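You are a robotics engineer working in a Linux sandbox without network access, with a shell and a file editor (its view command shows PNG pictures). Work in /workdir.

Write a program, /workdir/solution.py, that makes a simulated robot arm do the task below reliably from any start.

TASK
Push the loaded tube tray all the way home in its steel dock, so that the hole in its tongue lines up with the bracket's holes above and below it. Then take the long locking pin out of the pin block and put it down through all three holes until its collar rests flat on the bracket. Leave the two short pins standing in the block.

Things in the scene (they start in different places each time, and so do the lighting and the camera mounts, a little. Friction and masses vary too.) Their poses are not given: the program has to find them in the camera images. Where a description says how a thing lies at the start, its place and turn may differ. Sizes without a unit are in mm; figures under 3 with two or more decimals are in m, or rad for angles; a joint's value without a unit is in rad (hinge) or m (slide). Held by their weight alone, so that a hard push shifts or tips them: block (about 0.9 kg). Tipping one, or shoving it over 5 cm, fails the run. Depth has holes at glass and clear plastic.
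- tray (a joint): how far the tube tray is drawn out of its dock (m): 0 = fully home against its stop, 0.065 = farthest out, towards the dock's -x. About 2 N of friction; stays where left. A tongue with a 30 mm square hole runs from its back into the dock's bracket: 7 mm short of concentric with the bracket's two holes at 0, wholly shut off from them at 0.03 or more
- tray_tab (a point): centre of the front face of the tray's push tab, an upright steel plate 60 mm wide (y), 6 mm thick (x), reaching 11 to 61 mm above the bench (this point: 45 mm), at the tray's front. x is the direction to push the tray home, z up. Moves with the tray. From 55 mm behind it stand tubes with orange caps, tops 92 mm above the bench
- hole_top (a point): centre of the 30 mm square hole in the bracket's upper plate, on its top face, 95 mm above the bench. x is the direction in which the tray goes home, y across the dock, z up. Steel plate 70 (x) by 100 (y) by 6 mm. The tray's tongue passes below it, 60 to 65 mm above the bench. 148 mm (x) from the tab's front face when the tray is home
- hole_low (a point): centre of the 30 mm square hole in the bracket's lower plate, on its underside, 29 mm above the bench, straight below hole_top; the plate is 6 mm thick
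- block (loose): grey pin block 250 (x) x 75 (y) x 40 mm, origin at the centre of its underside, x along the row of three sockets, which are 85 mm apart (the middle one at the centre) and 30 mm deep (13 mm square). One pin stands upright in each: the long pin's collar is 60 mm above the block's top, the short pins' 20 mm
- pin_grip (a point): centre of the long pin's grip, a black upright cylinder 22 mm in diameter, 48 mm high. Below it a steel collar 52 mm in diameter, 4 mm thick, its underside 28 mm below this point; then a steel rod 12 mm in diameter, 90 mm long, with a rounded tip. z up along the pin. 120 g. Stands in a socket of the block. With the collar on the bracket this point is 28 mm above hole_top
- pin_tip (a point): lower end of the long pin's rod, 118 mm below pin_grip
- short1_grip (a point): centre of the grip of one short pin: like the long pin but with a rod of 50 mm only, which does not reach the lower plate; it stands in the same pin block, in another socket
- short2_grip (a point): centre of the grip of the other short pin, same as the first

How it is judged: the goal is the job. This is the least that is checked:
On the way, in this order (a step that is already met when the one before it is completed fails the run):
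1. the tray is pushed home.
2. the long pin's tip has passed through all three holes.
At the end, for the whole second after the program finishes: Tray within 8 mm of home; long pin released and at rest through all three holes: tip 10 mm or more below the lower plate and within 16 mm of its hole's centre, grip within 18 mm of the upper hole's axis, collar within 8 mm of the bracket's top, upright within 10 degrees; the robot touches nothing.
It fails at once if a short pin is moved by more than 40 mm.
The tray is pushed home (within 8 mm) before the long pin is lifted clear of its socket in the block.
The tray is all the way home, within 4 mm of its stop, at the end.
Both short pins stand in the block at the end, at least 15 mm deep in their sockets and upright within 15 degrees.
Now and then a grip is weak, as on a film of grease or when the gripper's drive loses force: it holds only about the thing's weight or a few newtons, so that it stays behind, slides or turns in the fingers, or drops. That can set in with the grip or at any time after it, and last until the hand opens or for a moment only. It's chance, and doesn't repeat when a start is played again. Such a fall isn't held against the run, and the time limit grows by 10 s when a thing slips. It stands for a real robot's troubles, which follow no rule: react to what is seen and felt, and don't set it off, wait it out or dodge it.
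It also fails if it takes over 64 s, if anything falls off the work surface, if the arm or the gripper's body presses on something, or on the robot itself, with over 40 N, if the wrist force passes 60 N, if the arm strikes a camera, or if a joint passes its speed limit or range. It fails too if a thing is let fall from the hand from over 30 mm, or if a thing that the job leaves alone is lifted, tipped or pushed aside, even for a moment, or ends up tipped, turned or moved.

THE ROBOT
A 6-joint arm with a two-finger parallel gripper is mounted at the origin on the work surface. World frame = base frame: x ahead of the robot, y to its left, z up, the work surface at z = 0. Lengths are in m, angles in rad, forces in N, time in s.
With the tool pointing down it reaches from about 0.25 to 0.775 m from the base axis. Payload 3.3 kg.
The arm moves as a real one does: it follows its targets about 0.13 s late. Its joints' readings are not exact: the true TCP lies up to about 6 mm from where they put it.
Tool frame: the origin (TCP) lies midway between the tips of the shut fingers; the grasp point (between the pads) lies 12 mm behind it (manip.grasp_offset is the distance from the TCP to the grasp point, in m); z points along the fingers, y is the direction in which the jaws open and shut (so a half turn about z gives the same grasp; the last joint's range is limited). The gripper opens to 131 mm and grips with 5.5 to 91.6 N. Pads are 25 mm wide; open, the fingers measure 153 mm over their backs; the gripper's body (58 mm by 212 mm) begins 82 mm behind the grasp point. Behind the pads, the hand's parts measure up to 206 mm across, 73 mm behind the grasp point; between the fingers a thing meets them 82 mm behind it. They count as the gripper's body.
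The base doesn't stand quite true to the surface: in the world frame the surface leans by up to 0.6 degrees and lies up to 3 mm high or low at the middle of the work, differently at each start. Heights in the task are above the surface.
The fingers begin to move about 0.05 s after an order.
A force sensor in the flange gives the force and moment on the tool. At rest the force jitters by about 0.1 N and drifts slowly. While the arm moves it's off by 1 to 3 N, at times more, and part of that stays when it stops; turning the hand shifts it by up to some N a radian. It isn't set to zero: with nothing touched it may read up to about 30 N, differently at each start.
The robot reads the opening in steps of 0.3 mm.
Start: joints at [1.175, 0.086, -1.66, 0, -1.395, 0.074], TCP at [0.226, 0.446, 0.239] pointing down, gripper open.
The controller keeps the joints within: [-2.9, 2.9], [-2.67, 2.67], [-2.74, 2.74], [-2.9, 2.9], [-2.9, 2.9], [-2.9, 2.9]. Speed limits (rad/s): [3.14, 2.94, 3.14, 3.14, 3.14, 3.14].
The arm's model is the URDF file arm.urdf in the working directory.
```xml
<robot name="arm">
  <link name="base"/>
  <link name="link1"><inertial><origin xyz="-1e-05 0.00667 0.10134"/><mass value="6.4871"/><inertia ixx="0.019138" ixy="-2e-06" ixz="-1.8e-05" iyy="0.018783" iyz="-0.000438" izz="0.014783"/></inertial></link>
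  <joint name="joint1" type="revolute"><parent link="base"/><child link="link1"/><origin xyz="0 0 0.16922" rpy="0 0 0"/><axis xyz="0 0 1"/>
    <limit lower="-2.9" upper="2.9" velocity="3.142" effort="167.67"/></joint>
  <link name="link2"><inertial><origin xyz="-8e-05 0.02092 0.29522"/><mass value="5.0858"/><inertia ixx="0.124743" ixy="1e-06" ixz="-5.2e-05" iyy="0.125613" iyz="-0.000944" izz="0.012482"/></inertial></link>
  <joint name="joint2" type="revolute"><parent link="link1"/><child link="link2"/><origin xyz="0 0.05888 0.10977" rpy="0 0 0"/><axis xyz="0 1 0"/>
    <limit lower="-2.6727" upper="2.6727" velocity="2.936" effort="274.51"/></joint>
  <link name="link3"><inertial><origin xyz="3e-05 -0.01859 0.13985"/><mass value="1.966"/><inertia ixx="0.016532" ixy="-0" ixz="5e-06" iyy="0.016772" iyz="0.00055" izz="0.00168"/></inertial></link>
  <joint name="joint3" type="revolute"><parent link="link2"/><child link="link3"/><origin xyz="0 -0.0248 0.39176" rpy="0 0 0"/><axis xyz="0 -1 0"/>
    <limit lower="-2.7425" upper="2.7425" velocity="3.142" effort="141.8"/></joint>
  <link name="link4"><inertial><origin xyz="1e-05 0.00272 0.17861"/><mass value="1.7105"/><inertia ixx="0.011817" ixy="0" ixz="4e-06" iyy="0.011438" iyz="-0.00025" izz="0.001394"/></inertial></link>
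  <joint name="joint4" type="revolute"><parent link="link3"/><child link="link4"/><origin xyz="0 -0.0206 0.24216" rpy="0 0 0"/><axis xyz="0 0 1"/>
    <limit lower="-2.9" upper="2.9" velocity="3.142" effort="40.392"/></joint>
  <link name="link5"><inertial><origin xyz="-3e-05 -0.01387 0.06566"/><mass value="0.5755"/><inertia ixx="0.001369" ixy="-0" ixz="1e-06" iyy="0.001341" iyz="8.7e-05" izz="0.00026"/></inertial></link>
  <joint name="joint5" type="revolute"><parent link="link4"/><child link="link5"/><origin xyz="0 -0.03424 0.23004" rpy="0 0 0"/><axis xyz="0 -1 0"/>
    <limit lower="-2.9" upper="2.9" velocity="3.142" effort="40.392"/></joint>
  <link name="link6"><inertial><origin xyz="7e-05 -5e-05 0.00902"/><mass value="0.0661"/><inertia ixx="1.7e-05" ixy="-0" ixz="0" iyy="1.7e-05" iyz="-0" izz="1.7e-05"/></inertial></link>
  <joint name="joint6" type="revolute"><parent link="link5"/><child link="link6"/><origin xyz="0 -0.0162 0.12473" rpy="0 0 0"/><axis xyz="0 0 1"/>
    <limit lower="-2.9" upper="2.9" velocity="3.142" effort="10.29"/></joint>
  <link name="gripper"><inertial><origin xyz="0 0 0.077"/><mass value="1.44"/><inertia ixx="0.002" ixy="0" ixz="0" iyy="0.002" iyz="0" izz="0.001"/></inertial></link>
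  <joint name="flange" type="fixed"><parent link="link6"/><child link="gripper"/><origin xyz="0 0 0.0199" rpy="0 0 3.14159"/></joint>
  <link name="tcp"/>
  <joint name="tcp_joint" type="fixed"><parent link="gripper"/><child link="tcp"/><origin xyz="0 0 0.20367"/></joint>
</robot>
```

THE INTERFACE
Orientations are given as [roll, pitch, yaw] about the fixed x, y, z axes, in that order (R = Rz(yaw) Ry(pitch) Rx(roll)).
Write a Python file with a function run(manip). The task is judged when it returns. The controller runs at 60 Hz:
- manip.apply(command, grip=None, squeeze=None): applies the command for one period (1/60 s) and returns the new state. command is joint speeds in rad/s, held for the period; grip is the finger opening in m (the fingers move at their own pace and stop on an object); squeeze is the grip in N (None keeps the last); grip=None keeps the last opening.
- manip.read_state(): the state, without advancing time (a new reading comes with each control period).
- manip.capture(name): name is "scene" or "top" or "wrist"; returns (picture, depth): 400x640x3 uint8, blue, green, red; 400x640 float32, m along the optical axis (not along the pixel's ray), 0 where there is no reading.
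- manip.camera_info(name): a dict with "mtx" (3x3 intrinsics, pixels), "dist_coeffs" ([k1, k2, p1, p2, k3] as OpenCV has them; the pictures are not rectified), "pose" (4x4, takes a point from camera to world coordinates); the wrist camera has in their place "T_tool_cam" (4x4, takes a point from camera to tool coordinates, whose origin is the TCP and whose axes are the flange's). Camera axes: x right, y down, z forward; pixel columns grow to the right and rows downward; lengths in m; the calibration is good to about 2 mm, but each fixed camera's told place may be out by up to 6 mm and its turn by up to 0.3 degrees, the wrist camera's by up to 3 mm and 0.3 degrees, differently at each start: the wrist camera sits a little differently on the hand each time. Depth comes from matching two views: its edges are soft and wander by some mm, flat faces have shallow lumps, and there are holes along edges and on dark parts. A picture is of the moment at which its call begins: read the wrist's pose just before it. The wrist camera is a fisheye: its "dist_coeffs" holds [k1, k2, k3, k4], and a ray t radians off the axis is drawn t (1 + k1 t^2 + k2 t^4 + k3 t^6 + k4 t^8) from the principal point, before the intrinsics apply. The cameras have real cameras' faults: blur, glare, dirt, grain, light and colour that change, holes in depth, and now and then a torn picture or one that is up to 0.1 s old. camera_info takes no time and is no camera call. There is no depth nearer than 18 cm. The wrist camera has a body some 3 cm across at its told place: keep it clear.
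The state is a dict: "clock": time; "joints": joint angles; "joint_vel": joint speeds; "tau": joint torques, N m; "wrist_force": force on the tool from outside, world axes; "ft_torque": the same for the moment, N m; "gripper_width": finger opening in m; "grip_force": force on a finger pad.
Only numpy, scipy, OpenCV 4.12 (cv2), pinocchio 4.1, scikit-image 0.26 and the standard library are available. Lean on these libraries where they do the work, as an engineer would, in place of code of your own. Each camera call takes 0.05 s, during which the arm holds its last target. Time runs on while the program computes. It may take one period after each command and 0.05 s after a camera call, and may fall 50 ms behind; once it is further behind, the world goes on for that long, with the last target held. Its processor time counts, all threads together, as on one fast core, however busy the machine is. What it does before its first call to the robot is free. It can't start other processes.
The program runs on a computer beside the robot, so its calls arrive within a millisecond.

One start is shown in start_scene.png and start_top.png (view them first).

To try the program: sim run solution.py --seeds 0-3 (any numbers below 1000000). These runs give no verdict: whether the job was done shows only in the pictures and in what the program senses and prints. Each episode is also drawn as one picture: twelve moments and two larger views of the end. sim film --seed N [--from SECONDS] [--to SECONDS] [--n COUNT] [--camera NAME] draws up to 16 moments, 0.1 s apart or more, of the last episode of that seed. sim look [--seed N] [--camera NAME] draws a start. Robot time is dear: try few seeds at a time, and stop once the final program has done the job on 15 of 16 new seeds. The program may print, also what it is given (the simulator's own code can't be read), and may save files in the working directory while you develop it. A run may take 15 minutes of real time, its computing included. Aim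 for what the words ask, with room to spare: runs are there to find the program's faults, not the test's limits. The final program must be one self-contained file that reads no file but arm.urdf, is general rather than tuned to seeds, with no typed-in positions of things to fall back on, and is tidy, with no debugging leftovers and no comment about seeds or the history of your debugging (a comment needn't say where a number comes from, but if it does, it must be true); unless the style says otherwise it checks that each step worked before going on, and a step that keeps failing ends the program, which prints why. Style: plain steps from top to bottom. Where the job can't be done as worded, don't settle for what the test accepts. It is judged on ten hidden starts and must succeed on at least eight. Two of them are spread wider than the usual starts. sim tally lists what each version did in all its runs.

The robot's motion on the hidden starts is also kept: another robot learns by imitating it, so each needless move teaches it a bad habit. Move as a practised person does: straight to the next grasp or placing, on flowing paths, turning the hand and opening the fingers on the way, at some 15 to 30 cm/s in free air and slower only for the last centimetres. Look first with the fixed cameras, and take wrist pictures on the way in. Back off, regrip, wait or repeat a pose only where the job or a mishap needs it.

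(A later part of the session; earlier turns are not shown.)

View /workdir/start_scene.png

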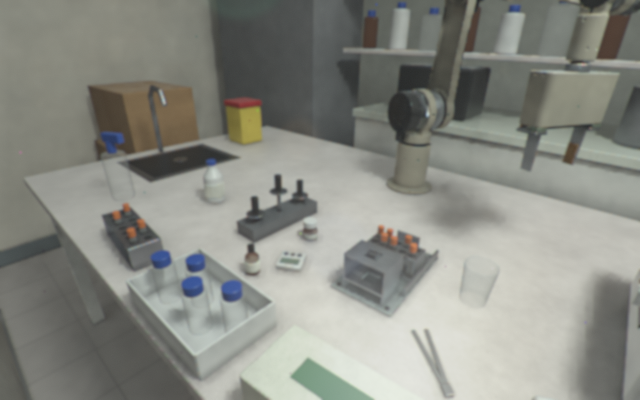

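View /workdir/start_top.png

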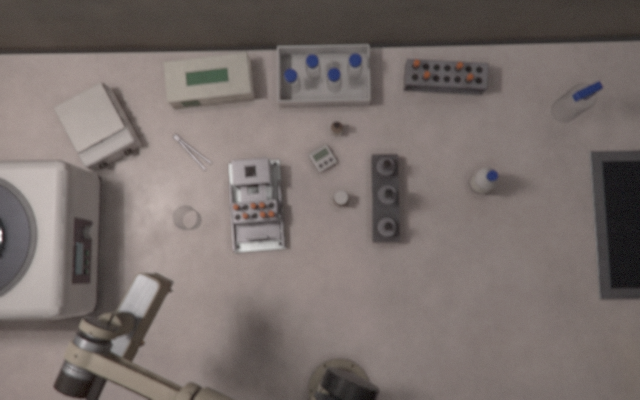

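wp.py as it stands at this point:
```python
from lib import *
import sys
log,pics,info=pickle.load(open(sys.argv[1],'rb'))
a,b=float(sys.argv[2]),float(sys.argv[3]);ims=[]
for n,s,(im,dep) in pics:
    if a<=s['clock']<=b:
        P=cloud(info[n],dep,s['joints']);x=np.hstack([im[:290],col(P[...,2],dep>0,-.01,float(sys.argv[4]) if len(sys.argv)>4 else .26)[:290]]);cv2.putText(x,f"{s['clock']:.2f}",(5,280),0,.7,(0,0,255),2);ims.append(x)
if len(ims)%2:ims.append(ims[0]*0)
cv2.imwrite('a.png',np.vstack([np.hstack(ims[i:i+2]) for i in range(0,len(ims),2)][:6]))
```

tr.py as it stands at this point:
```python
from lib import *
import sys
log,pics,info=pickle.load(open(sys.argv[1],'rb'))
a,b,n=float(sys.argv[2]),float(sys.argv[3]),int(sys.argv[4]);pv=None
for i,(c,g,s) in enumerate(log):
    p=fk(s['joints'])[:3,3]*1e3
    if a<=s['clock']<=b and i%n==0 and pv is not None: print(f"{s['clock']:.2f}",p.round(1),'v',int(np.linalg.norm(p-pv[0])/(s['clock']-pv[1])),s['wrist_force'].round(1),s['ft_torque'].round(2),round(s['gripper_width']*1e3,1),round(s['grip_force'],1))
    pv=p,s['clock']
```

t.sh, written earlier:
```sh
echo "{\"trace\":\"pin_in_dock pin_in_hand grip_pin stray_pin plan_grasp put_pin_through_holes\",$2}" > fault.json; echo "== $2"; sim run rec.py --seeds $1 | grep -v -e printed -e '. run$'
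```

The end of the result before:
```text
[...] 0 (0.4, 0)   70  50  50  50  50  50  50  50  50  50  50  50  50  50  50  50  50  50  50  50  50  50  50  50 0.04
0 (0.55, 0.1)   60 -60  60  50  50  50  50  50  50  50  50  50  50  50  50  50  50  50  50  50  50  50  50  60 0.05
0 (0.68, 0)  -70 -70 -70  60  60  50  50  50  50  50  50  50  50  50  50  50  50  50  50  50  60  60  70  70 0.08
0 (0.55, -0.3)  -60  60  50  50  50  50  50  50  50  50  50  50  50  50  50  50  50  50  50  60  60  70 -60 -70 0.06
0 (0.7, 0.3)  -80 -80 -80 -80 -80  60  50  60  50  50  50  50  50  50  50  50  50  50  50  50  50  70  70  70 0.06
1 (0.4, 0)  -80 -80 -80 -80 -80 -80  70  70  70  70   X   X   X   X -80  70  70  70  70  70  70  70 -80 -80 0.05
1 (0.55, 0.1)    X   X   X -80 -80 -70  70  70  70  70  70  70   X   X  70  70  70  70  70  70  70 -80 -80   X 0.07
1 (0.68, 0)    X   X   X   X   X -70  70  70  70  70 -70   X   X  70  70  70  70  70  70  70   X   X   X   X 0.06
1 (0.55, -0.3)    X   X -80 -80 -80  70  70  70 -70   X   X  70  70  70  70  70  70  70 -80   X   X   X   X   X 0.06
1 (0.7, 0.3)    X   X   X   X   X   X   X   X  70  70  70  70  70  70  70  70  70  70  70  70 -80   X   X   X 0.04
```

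```bash
cd /workdir; sh t.sh 23 '"turn":1.05,"miss":0.011'; sh t.sh 24 '"at":3.0,"ticks":6'; sh t.sh 25 '"at":1.6,"ticks":7';  sh t.sh 26 '"at":0.8,"ticks":25'
```

```text
== "turn":1.05,"miss":0.011
seed 23: ran (14.99 s, 0.12 s of it while the program computed)
  peaks (forces smoothed over 0.04 s; joint_speed as a share of its limit): {'wrist_N': 16.53, 'joint_speed': 0.2}
    The tray is home.
    The long pin is down through all three holes.
    8.34 grip_pin Pin(grip=([ 0. , -0. , -0.0112]), axis=([ 0.0099, -0. , -1. ]))
    8.91 pin_in_hand Pin(grip=([-0.001 , -0. , -0.0112]), axis=([-0.0106, -0.0007, -0.9999]))
    11.14 pin_in_hand Pin(grip=([-0.0011, -0.0005, -0.0109]), axis=([-0.024 , -0.0023, -0.9997]))
    12.76 put_pin_through_holes True
    13.64 pin_in_dock Pin(grip=([0.611 , 0.1631, 0.1246]), axis=([-0.0353, -0.0007, 0.9994]))
    /workdir/data/r14746796.pkl
seed 23 drawn, picture: /workdir/pics/film_35_23.png
== "at":3.0,"ticks":6
seed 24: ran (14.87 s, 0.1 s of it while the program computed)
  peaks (forces smoothed over 0.04 s; joint_speed as a share of its limit): {'wrist_N': 17.46, 'joint_speed': 0.28}
    The tray is home.
    The pin is not in the hand.
    The long pin is down through all three holes.
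    10.05 grip_pin Pin(grip=([-0. , 0. , -0.0114]), axis=([ 0.0022, 0. , -1. ]))
    10.62 pin_in_hand Pin(grip=([-0.0005, -0.0005, -0.0116]), axis=([-0.0051, 0.0021, -1. ]))
    13.22 pin_in_hand Pin(grip=([0.0012, 0.0011, 0.0331]), axis=([ 0.0062, -0.04 , -0.9992]))
    13.30 put_pin_through_holes False
    13.52 pin_in_dock Pin(grip=([ 0.6042, -0.2321, 0.1179]), axis=([-0.0066, -0.0565, 0.9984]))
    /workdir/data/r14766953.pkl
seed 24 drawn, picture: /workdir/pics/film_36_24.png
== "at":1.6,"ticks":7
seed 25: ran (51.03 s, 6.23 s of it while the program computed)
  peaks (forces smoothed over 0.04 s; joint_speed as a share of its limit): {'wrist_N': 17.55, 'joint_speed': 0.58}
    The tray is home.
    The pin is not in the hand.
    The pin is not in the hand.
    The pin is not in the hand.
    The pin is not in the hand.
    The pin is not in the hand.
    Stopped: the long pin keeps slipping out of the fingers.
    8.23 grip_pin Pin(grip=([-0.0001, -0. , -0.0112]), axis=([ 0.0137, 0. , -0.9999]))
    8.80 pin_in_hand Pin(grip=([-0.0009, -0.0002, -0.0113]), axis=([ 0.0014, -0.0077, -1. ]))
    10.07 put_pin_through_holes False
    11.17 stray_pin Pin(grip=([0.813 , 0.0508, 0.0437]), axis=([ 0.0705, -0.9967, -0.041 ]))
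    11.17 stray_pin Pin(grip=([0.8126, 0.0587, 0.0429]), axis=([ 0.0776, -0.9958, -0.0484]))
    11.88 stray_pin Pin(grip=([0.8125, 0.0717, 0.0419]), axis=([ 0.0733, -0.995 , -0.0672]))
    12.28 stray_pin Pin(grip=([0.813 , 0.0602, 0.0439]), axis=([ 0.0771, -0.9961, -0.0436]))
    12.28 plan_grasp (([[-0.1942, 0.9639, 0.1821], [ 0.8317, 0.0633, 0.5517], [ 0.5202, 0.2586, -0.8139]]), 0.0115)
    16.83 grip_pin None
    20.37 stray_pin None
    20.37 stray_pin None
    21.97 stray_pin None
    21.97 stray_pin None
    23.40 stray_pin None
    23.40 stray_pin None
    26.06 stray_pin Pin(grip=([ 0.4517, -0.0246, 0.0333]), axis=([-0.1095, 0.2637, 0.9584]))
    26.06 stray_pin None
    26.89 stray_pin None
    27.36 stray_pin None
    27.82 stray_pin Pin(grip=([ 0.4525, -0.0241, 0.0328]), axis=([-0.1412, 0.2425, 0.9598]))
    27.82 plan_grasp (([[ 0.8503, -0.507 , 0.1412], [-0.4668, -0.8505, -0.2425], [ 0.243 , 0.1403, -0.9598]]), 0.0115)
    31.59 grip_pin None
    33.98 stray_pin Pin(grip=([ 0.4515, -0.0234, 0.0311]), axis=([-0.1448, 0.2649, 0.9533]))
    33.98 stray_pin Pin(grip=([ 0.4521, -0.0233, 0.0313]), axis=([-0.1851, 0.262 , 0.9471]))
    33.98 plan_grasp (([[ 0.5465, -0.8168, 0.1851], [-0.7736, -0.577 , -0.262 ], [ 0.3208, 0. , -0.9471]]), 0.006)
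    37.81 grip_pin None
    40.46 stray_pin Pin(grip=([ 0.452 , -0.0233, 0.0313]), axis=([-0.1752, 0.2757, 0.9451]))
    40.46 stray_pin Pin(grip=([ 0.4524, -0.0229, 0.031 ]), axis=([-0.1753, 0.2543, 0.9511]))
    40.46 plan_grasp (([[ 0.5397, -0.8234, 0.1753], [-0.7832, -0.5674, -0.2543], [ 0.3089, 0. , -0.9511]]), 0.006)
    44.23 grip_pin None
    46.88 stray_pin Pin(grip=([ 0.453 , -0.0225, 0.0311]), axis=([-0.1369, 0.2835, 0.9492]))
    46.88 stray_pin Pin(grip=([ 0.4536, -0.0227, 0.0314]), axis=([-0.1589, 0.289 , 0.9441]))
    46.88 plan_grasp (([[ 0.4756, -0.8763, 0.0775], [-0.8648, -0.4819, -0.1409], [ 0.1608, 0. , -0.987 ]]), 0.006)
    /workdir/data/r14825508.pkl
seed 25 drawn, picture: /workdir/pics/film_37_25.png
== "at":0.8,"ticks":25
seed 26: ran (19.85 s, 0.43 s of it while the program computed)
  peaks (forces smoothed over 0.04 s; joint_speed as a share of its limit): {'wrist_N': 18.77, 'joint_speed': 0.2}
    The tray is home.
    The pin is not in the hand.
    The long pin is down through all three holes.
    7.83 grip_pin Pin(grip=([-0.0001, -0. , -0.0113]), axis=([ 0.0151, 0. , -0.9999]))
    8.39 pin_in_hand Pin(grip=([-0.0001, -0.0003, -0.0116]), axis=([ 0.0143, 0.0044, -0.9999]))
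    9.16 put_pin_through_holes False
    10.26 stray_pin Pin(grip=([ 0.5308, -0.1227, 0.1214]), axis=([0.023 , 0.0678, 0.9974]))
    10.26 stray_pin Pin(grip=([ 0.5328, -0.1189, 0.1211]), axis=([0.0202, 0.0609, 0.9979]))
    10.62 stray_pin Pin(grip=([ 0.5346, -0.1244, 0.1214]), axis=([0.0311, 0.0485, 0.9983]))
    10.84 stray_pin Pin(grip=([ 0.5319, -0.1208, 0.1212]), axis=([0.0246, 0.0583, 0.998 ]))
    13.30 grip_pin Pin(grip=([-0.0006, -0. , -0.0108]), axis=([ 0.0521, -0. , -0.9986]))
    13.88 pin_in_hand Pin(grip=([-0.0004, -0.0001, -0.0112]), axis=([ 0.0386, -0.0345, -0.9987]))
    15.90 pin_in_hand Pin(grip=([-0.0007, 0.0005, -0.0111]), axis=([ 0.029 , -0.0132, -0.9995]))
    17.62 put_pin_through_holes True
    18.50 pin_in_dock Pin(grip=([0.5831, 0.2567, 0.1167]), axis=([0.0106, 0.0333, 0.9994]))
    /workdir/data/r14851063.pkl
seed 26 drawn, picture: /workdir/pics/film_38_26.png
```

View /workdir/pics/film_37_25.png

```bash
cd /workdir; python wp.py data/r14825508.pkl 11 26.2 .16; python tr.py data/r14746796.pkl 11 13 4;  python tr.py data/r14825508.pkl 15.5 17 5
```

View /workdir/a.png

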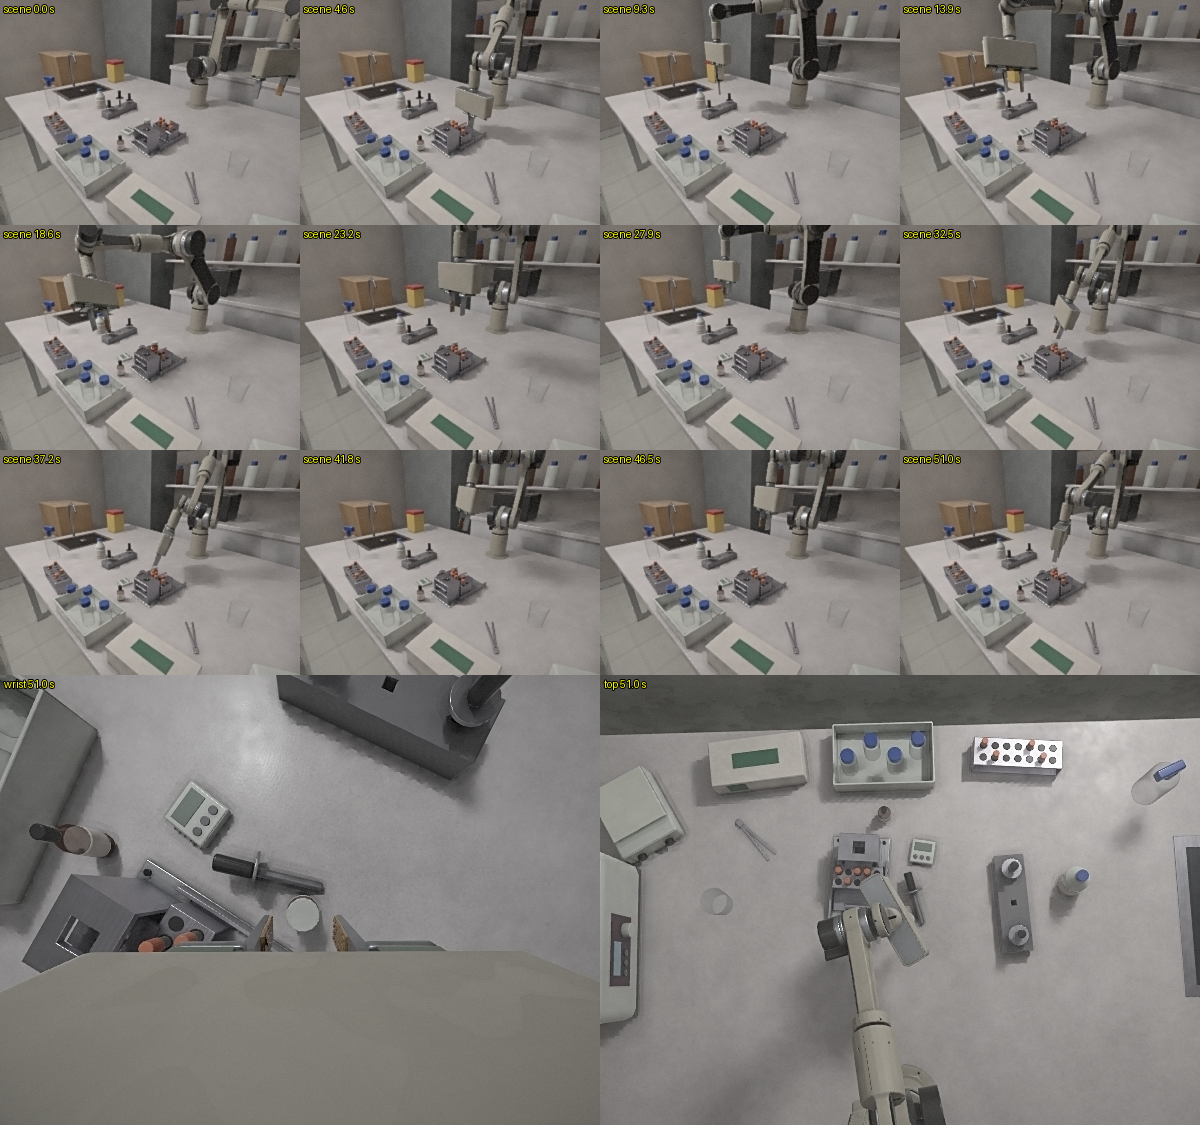

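```text
11.06 [619.3 153.  249.3] v 161 [-6.9  4.6 -1.6] [ 0.14 -0.08  0.12] 21.2 35.0
11.12 [620.2 160.3 246.1] v 99 [-6.9  3.8 -1.6] [ 0.15 -0.11  0.12] 21.2 35.0
11.24 [620.9 164.2 239.9] v 45 [-6.9  4.2 -1.2] [ 0.03 -0.06  0.11] 21.2 35.0
11.31 [622.1 164.4 237.3] v 46 [-6.9  3.6 -0.9] [ 0.01 -0.07  0.11] 21.2 35.0
11.38 [622.3 164.  233.4] v 68 [-7.2  4.  -1.4] [-0.01 -0.03  0.1 ] 21.2 35.0
11.44 [622.5 163.5 227.8] v 91 [-5.9  4.2 -1.1] [-0.02 -0.04  0.11] 21.2 35.0
11.51 [623.1 163.1 220.9] v 110 [-5.7  3.5 -0.1] [ 0.   -0.07  0.1 ] 21.2 35.0
11.57 [623.2 163.  213.3] v 115 [-6.   2.1 -1.8] [ 0.   -0.08  0.09] 21.2 35.0
11.64 [622.8 162.9 205.8] v 108 [-6.   2.8 -1.7] [ 0.02 -0.05  0.1 ] 21.2 35.0
11.71 [622.6 162.8 199. ] v 100 [-6.7  3.6 -1.6] [-0.   -0.06  0.1 ] 21.2 35.0
11.78 [622.6 162.9 192.5] v 96 [-6.7  2.7 -0.7] [ 0.   -0.06  0.1 ] 21.2 35.0
11.84 [622.7 163.  186.1] v 97 [-5.6  2.7 -1.7] [-0.   -0.07  0.09] 21.2 35.0
11.91 [622.8 163.2 179.5] v 100 [-6.6  2.7 -1.8] [ 0.01 -0.06  0.11] 21.2 35.0
11.97 [622.8 163.3 172.8] v 100 [-7.1  2.9 -1.8] [ 0.01 -0.06  0.1 ] 21.2 35.0
12.04 [622.1 163.4 166.3] v 101 [-11.9   4.4  -2.2] [0.27 1.45 0.07] 21.2 35.1
12.11 [621.5 163.4 159.3] v 107 [-12.1   4.8  -0.4] [0.36 1.5  0.06] 21.2 35.2
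12.18 [621.4 163.4 152.2] v 104 [-13.    4.8  -1.8] [0.4  1.67 0.07] 21.2 35.2
12.24 [621.2 163.4 145.4] v 101 [-13.7   4.7  -0.3] [0.43 1.79 0.07] 21.2 35.2
12.31 [621.  163.4 138.7] v 100 [-13.2   4.5   0.5] [0.47 1.94 0.06] 21.2 35.2
12.38 [620.8 163.4 132.1] v 97 [-14.6   4.6  -0. ] [0.47 2.03 0.06] 21.2 35.2
12.44 [620.6 163.4 126. ] v 86 [-13.7   4.    0.1] [0.49 2.07 0.05] 21.2 35.2
12.51 [620.3 163.3 121. ] v 66 [-14.3   5.2   0.1] [0.5  2.05 0.05] 21.2 35.2
12.57 [620.2 163.3 117.6] v 42 [-13.9   5.3  -0.6] [0.5  2.09 0.04] 21.2 35.2
12.64 [620.1 163.3 115.6] v 24 [-14.6   4.5   0.1] [0.52 2.2  0.05] 21.2 35.2
12.71 [620.1 163.3 114.3] v 17 [-15.2   4.9   0.6] [0.55 2.32 0.05] 21.2 35.2
12.78 [620.  163.3 113.6] v 4 [-18.4   3.2  13.3] [0.17 2.86 0.  ] 21.2 35.2
12.84 [621.1 163.6 113.4] v 45 [-8.3  1.8 -1.6] [-0.11  0.09  0.1 ] 23.9 0.0
12.91 [623.2 164.1 113.2] v 7 [-6.1  3.7 -0.9] [ 0.02 -0.14  0.11] 35.9 0.0
12.97 [623.2 164.1 113.2] v 0 [-7.2  3.2 -1.1] [-0.01 -0.07  0.11] 49.1 0.0
15.53 [802.   27.   86.7] v 82 [ 1.2 -4.5  1.5] [-0.56  0.22 -0.03] 55.0 0.0
15.62 [799.9  27.1  77.3] v 132 [ 0.5 -5.   0. ] [-0.56  0.24 -0.01] 55.0 0.0
15.70 [798.7  27.6  66.2] v 131 [ 1.4 -5.7 -1. ] [-0.69  0.3  -0.  ] 55.0 0.0
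15.78 [799.7  30.9  56.4] v 124 [ 0.2 -5.1  0.3] [-0.67  0.27 -0.02] 55.0 0.0
15.87 [801.3  37.1  47.8] v 130 [ 0.  -4.6  0.2] [-0.61  0.23 -0.03] 55.0 0.0
15.95 [802.2  43.5  40.1] v 108 [ 1.1 -3.6 -1.1] [-0.6   0.26 -0.01] 55.0 0.0
16.03 [802.6  47.8  35. ] v 60 [ 0.3 -3.  -0.6] [-0.61  0.24 -0.02] 55.0 0.0
16.12 [802.9  49.5  33.2] v 13 [ 0.2 -3.4 -0.3] [-0.61  0.25 -0.01] 52.2 0.0
16.20 [803.1  49.7  33.2] v 2 [ 0.5 -4.  -0.2] [-0.61  0.25 -0.02] 37.1 0.0
16.28 [803.5  49.6  33.4] v 8 [ 0.4 -4.  -0.1] [-0.6   0.25 -0.02] 18.1 0.0
16.37 [804.   49.6  33.9] v 7 [ 0.2 -3.6  0. ] [-0.61  0.24 -0.03] 3.7 0.0
16.45 [804.3  49.5  34.2] v 3 [ 0.5 -3.8 -0.3] [-0.6   0.24 -0.02] 0.6 0.0
16.53 [804.4  49.5  34.3] v 1 [ 0.4 -4.1  0.1] [-0.61  0.24 -0.03] 0.3 0.0
16.62 [804.5  49.5  34.4] v 1 [ 0.4 -4.  -0.1] [-0.59  0.24 -0.02] 0.3 0.0
16.70 [804.5  49.5  34.5] v 0 [ 0.5 -4.   0.1] [-0.6   0.24 -0.02] 0.3 0.0
16.78 [804.6  49.5  34.5] v 0 [ 0.1 -4.2 -0.1] [-0.6   0.24 -0.03] 0.3 0.0
16.87 [804.6  49.5  34.5] v 0 [ 0.4 -4.  -0.1] [-0.6   0.23 -0.03] 0.3 0.0
16.95 [804.6  49.5  34.5] v 0 [ 0.5 -4.2  0. ] [-0.59  0.24 -0.02] 8.3 0.0
```

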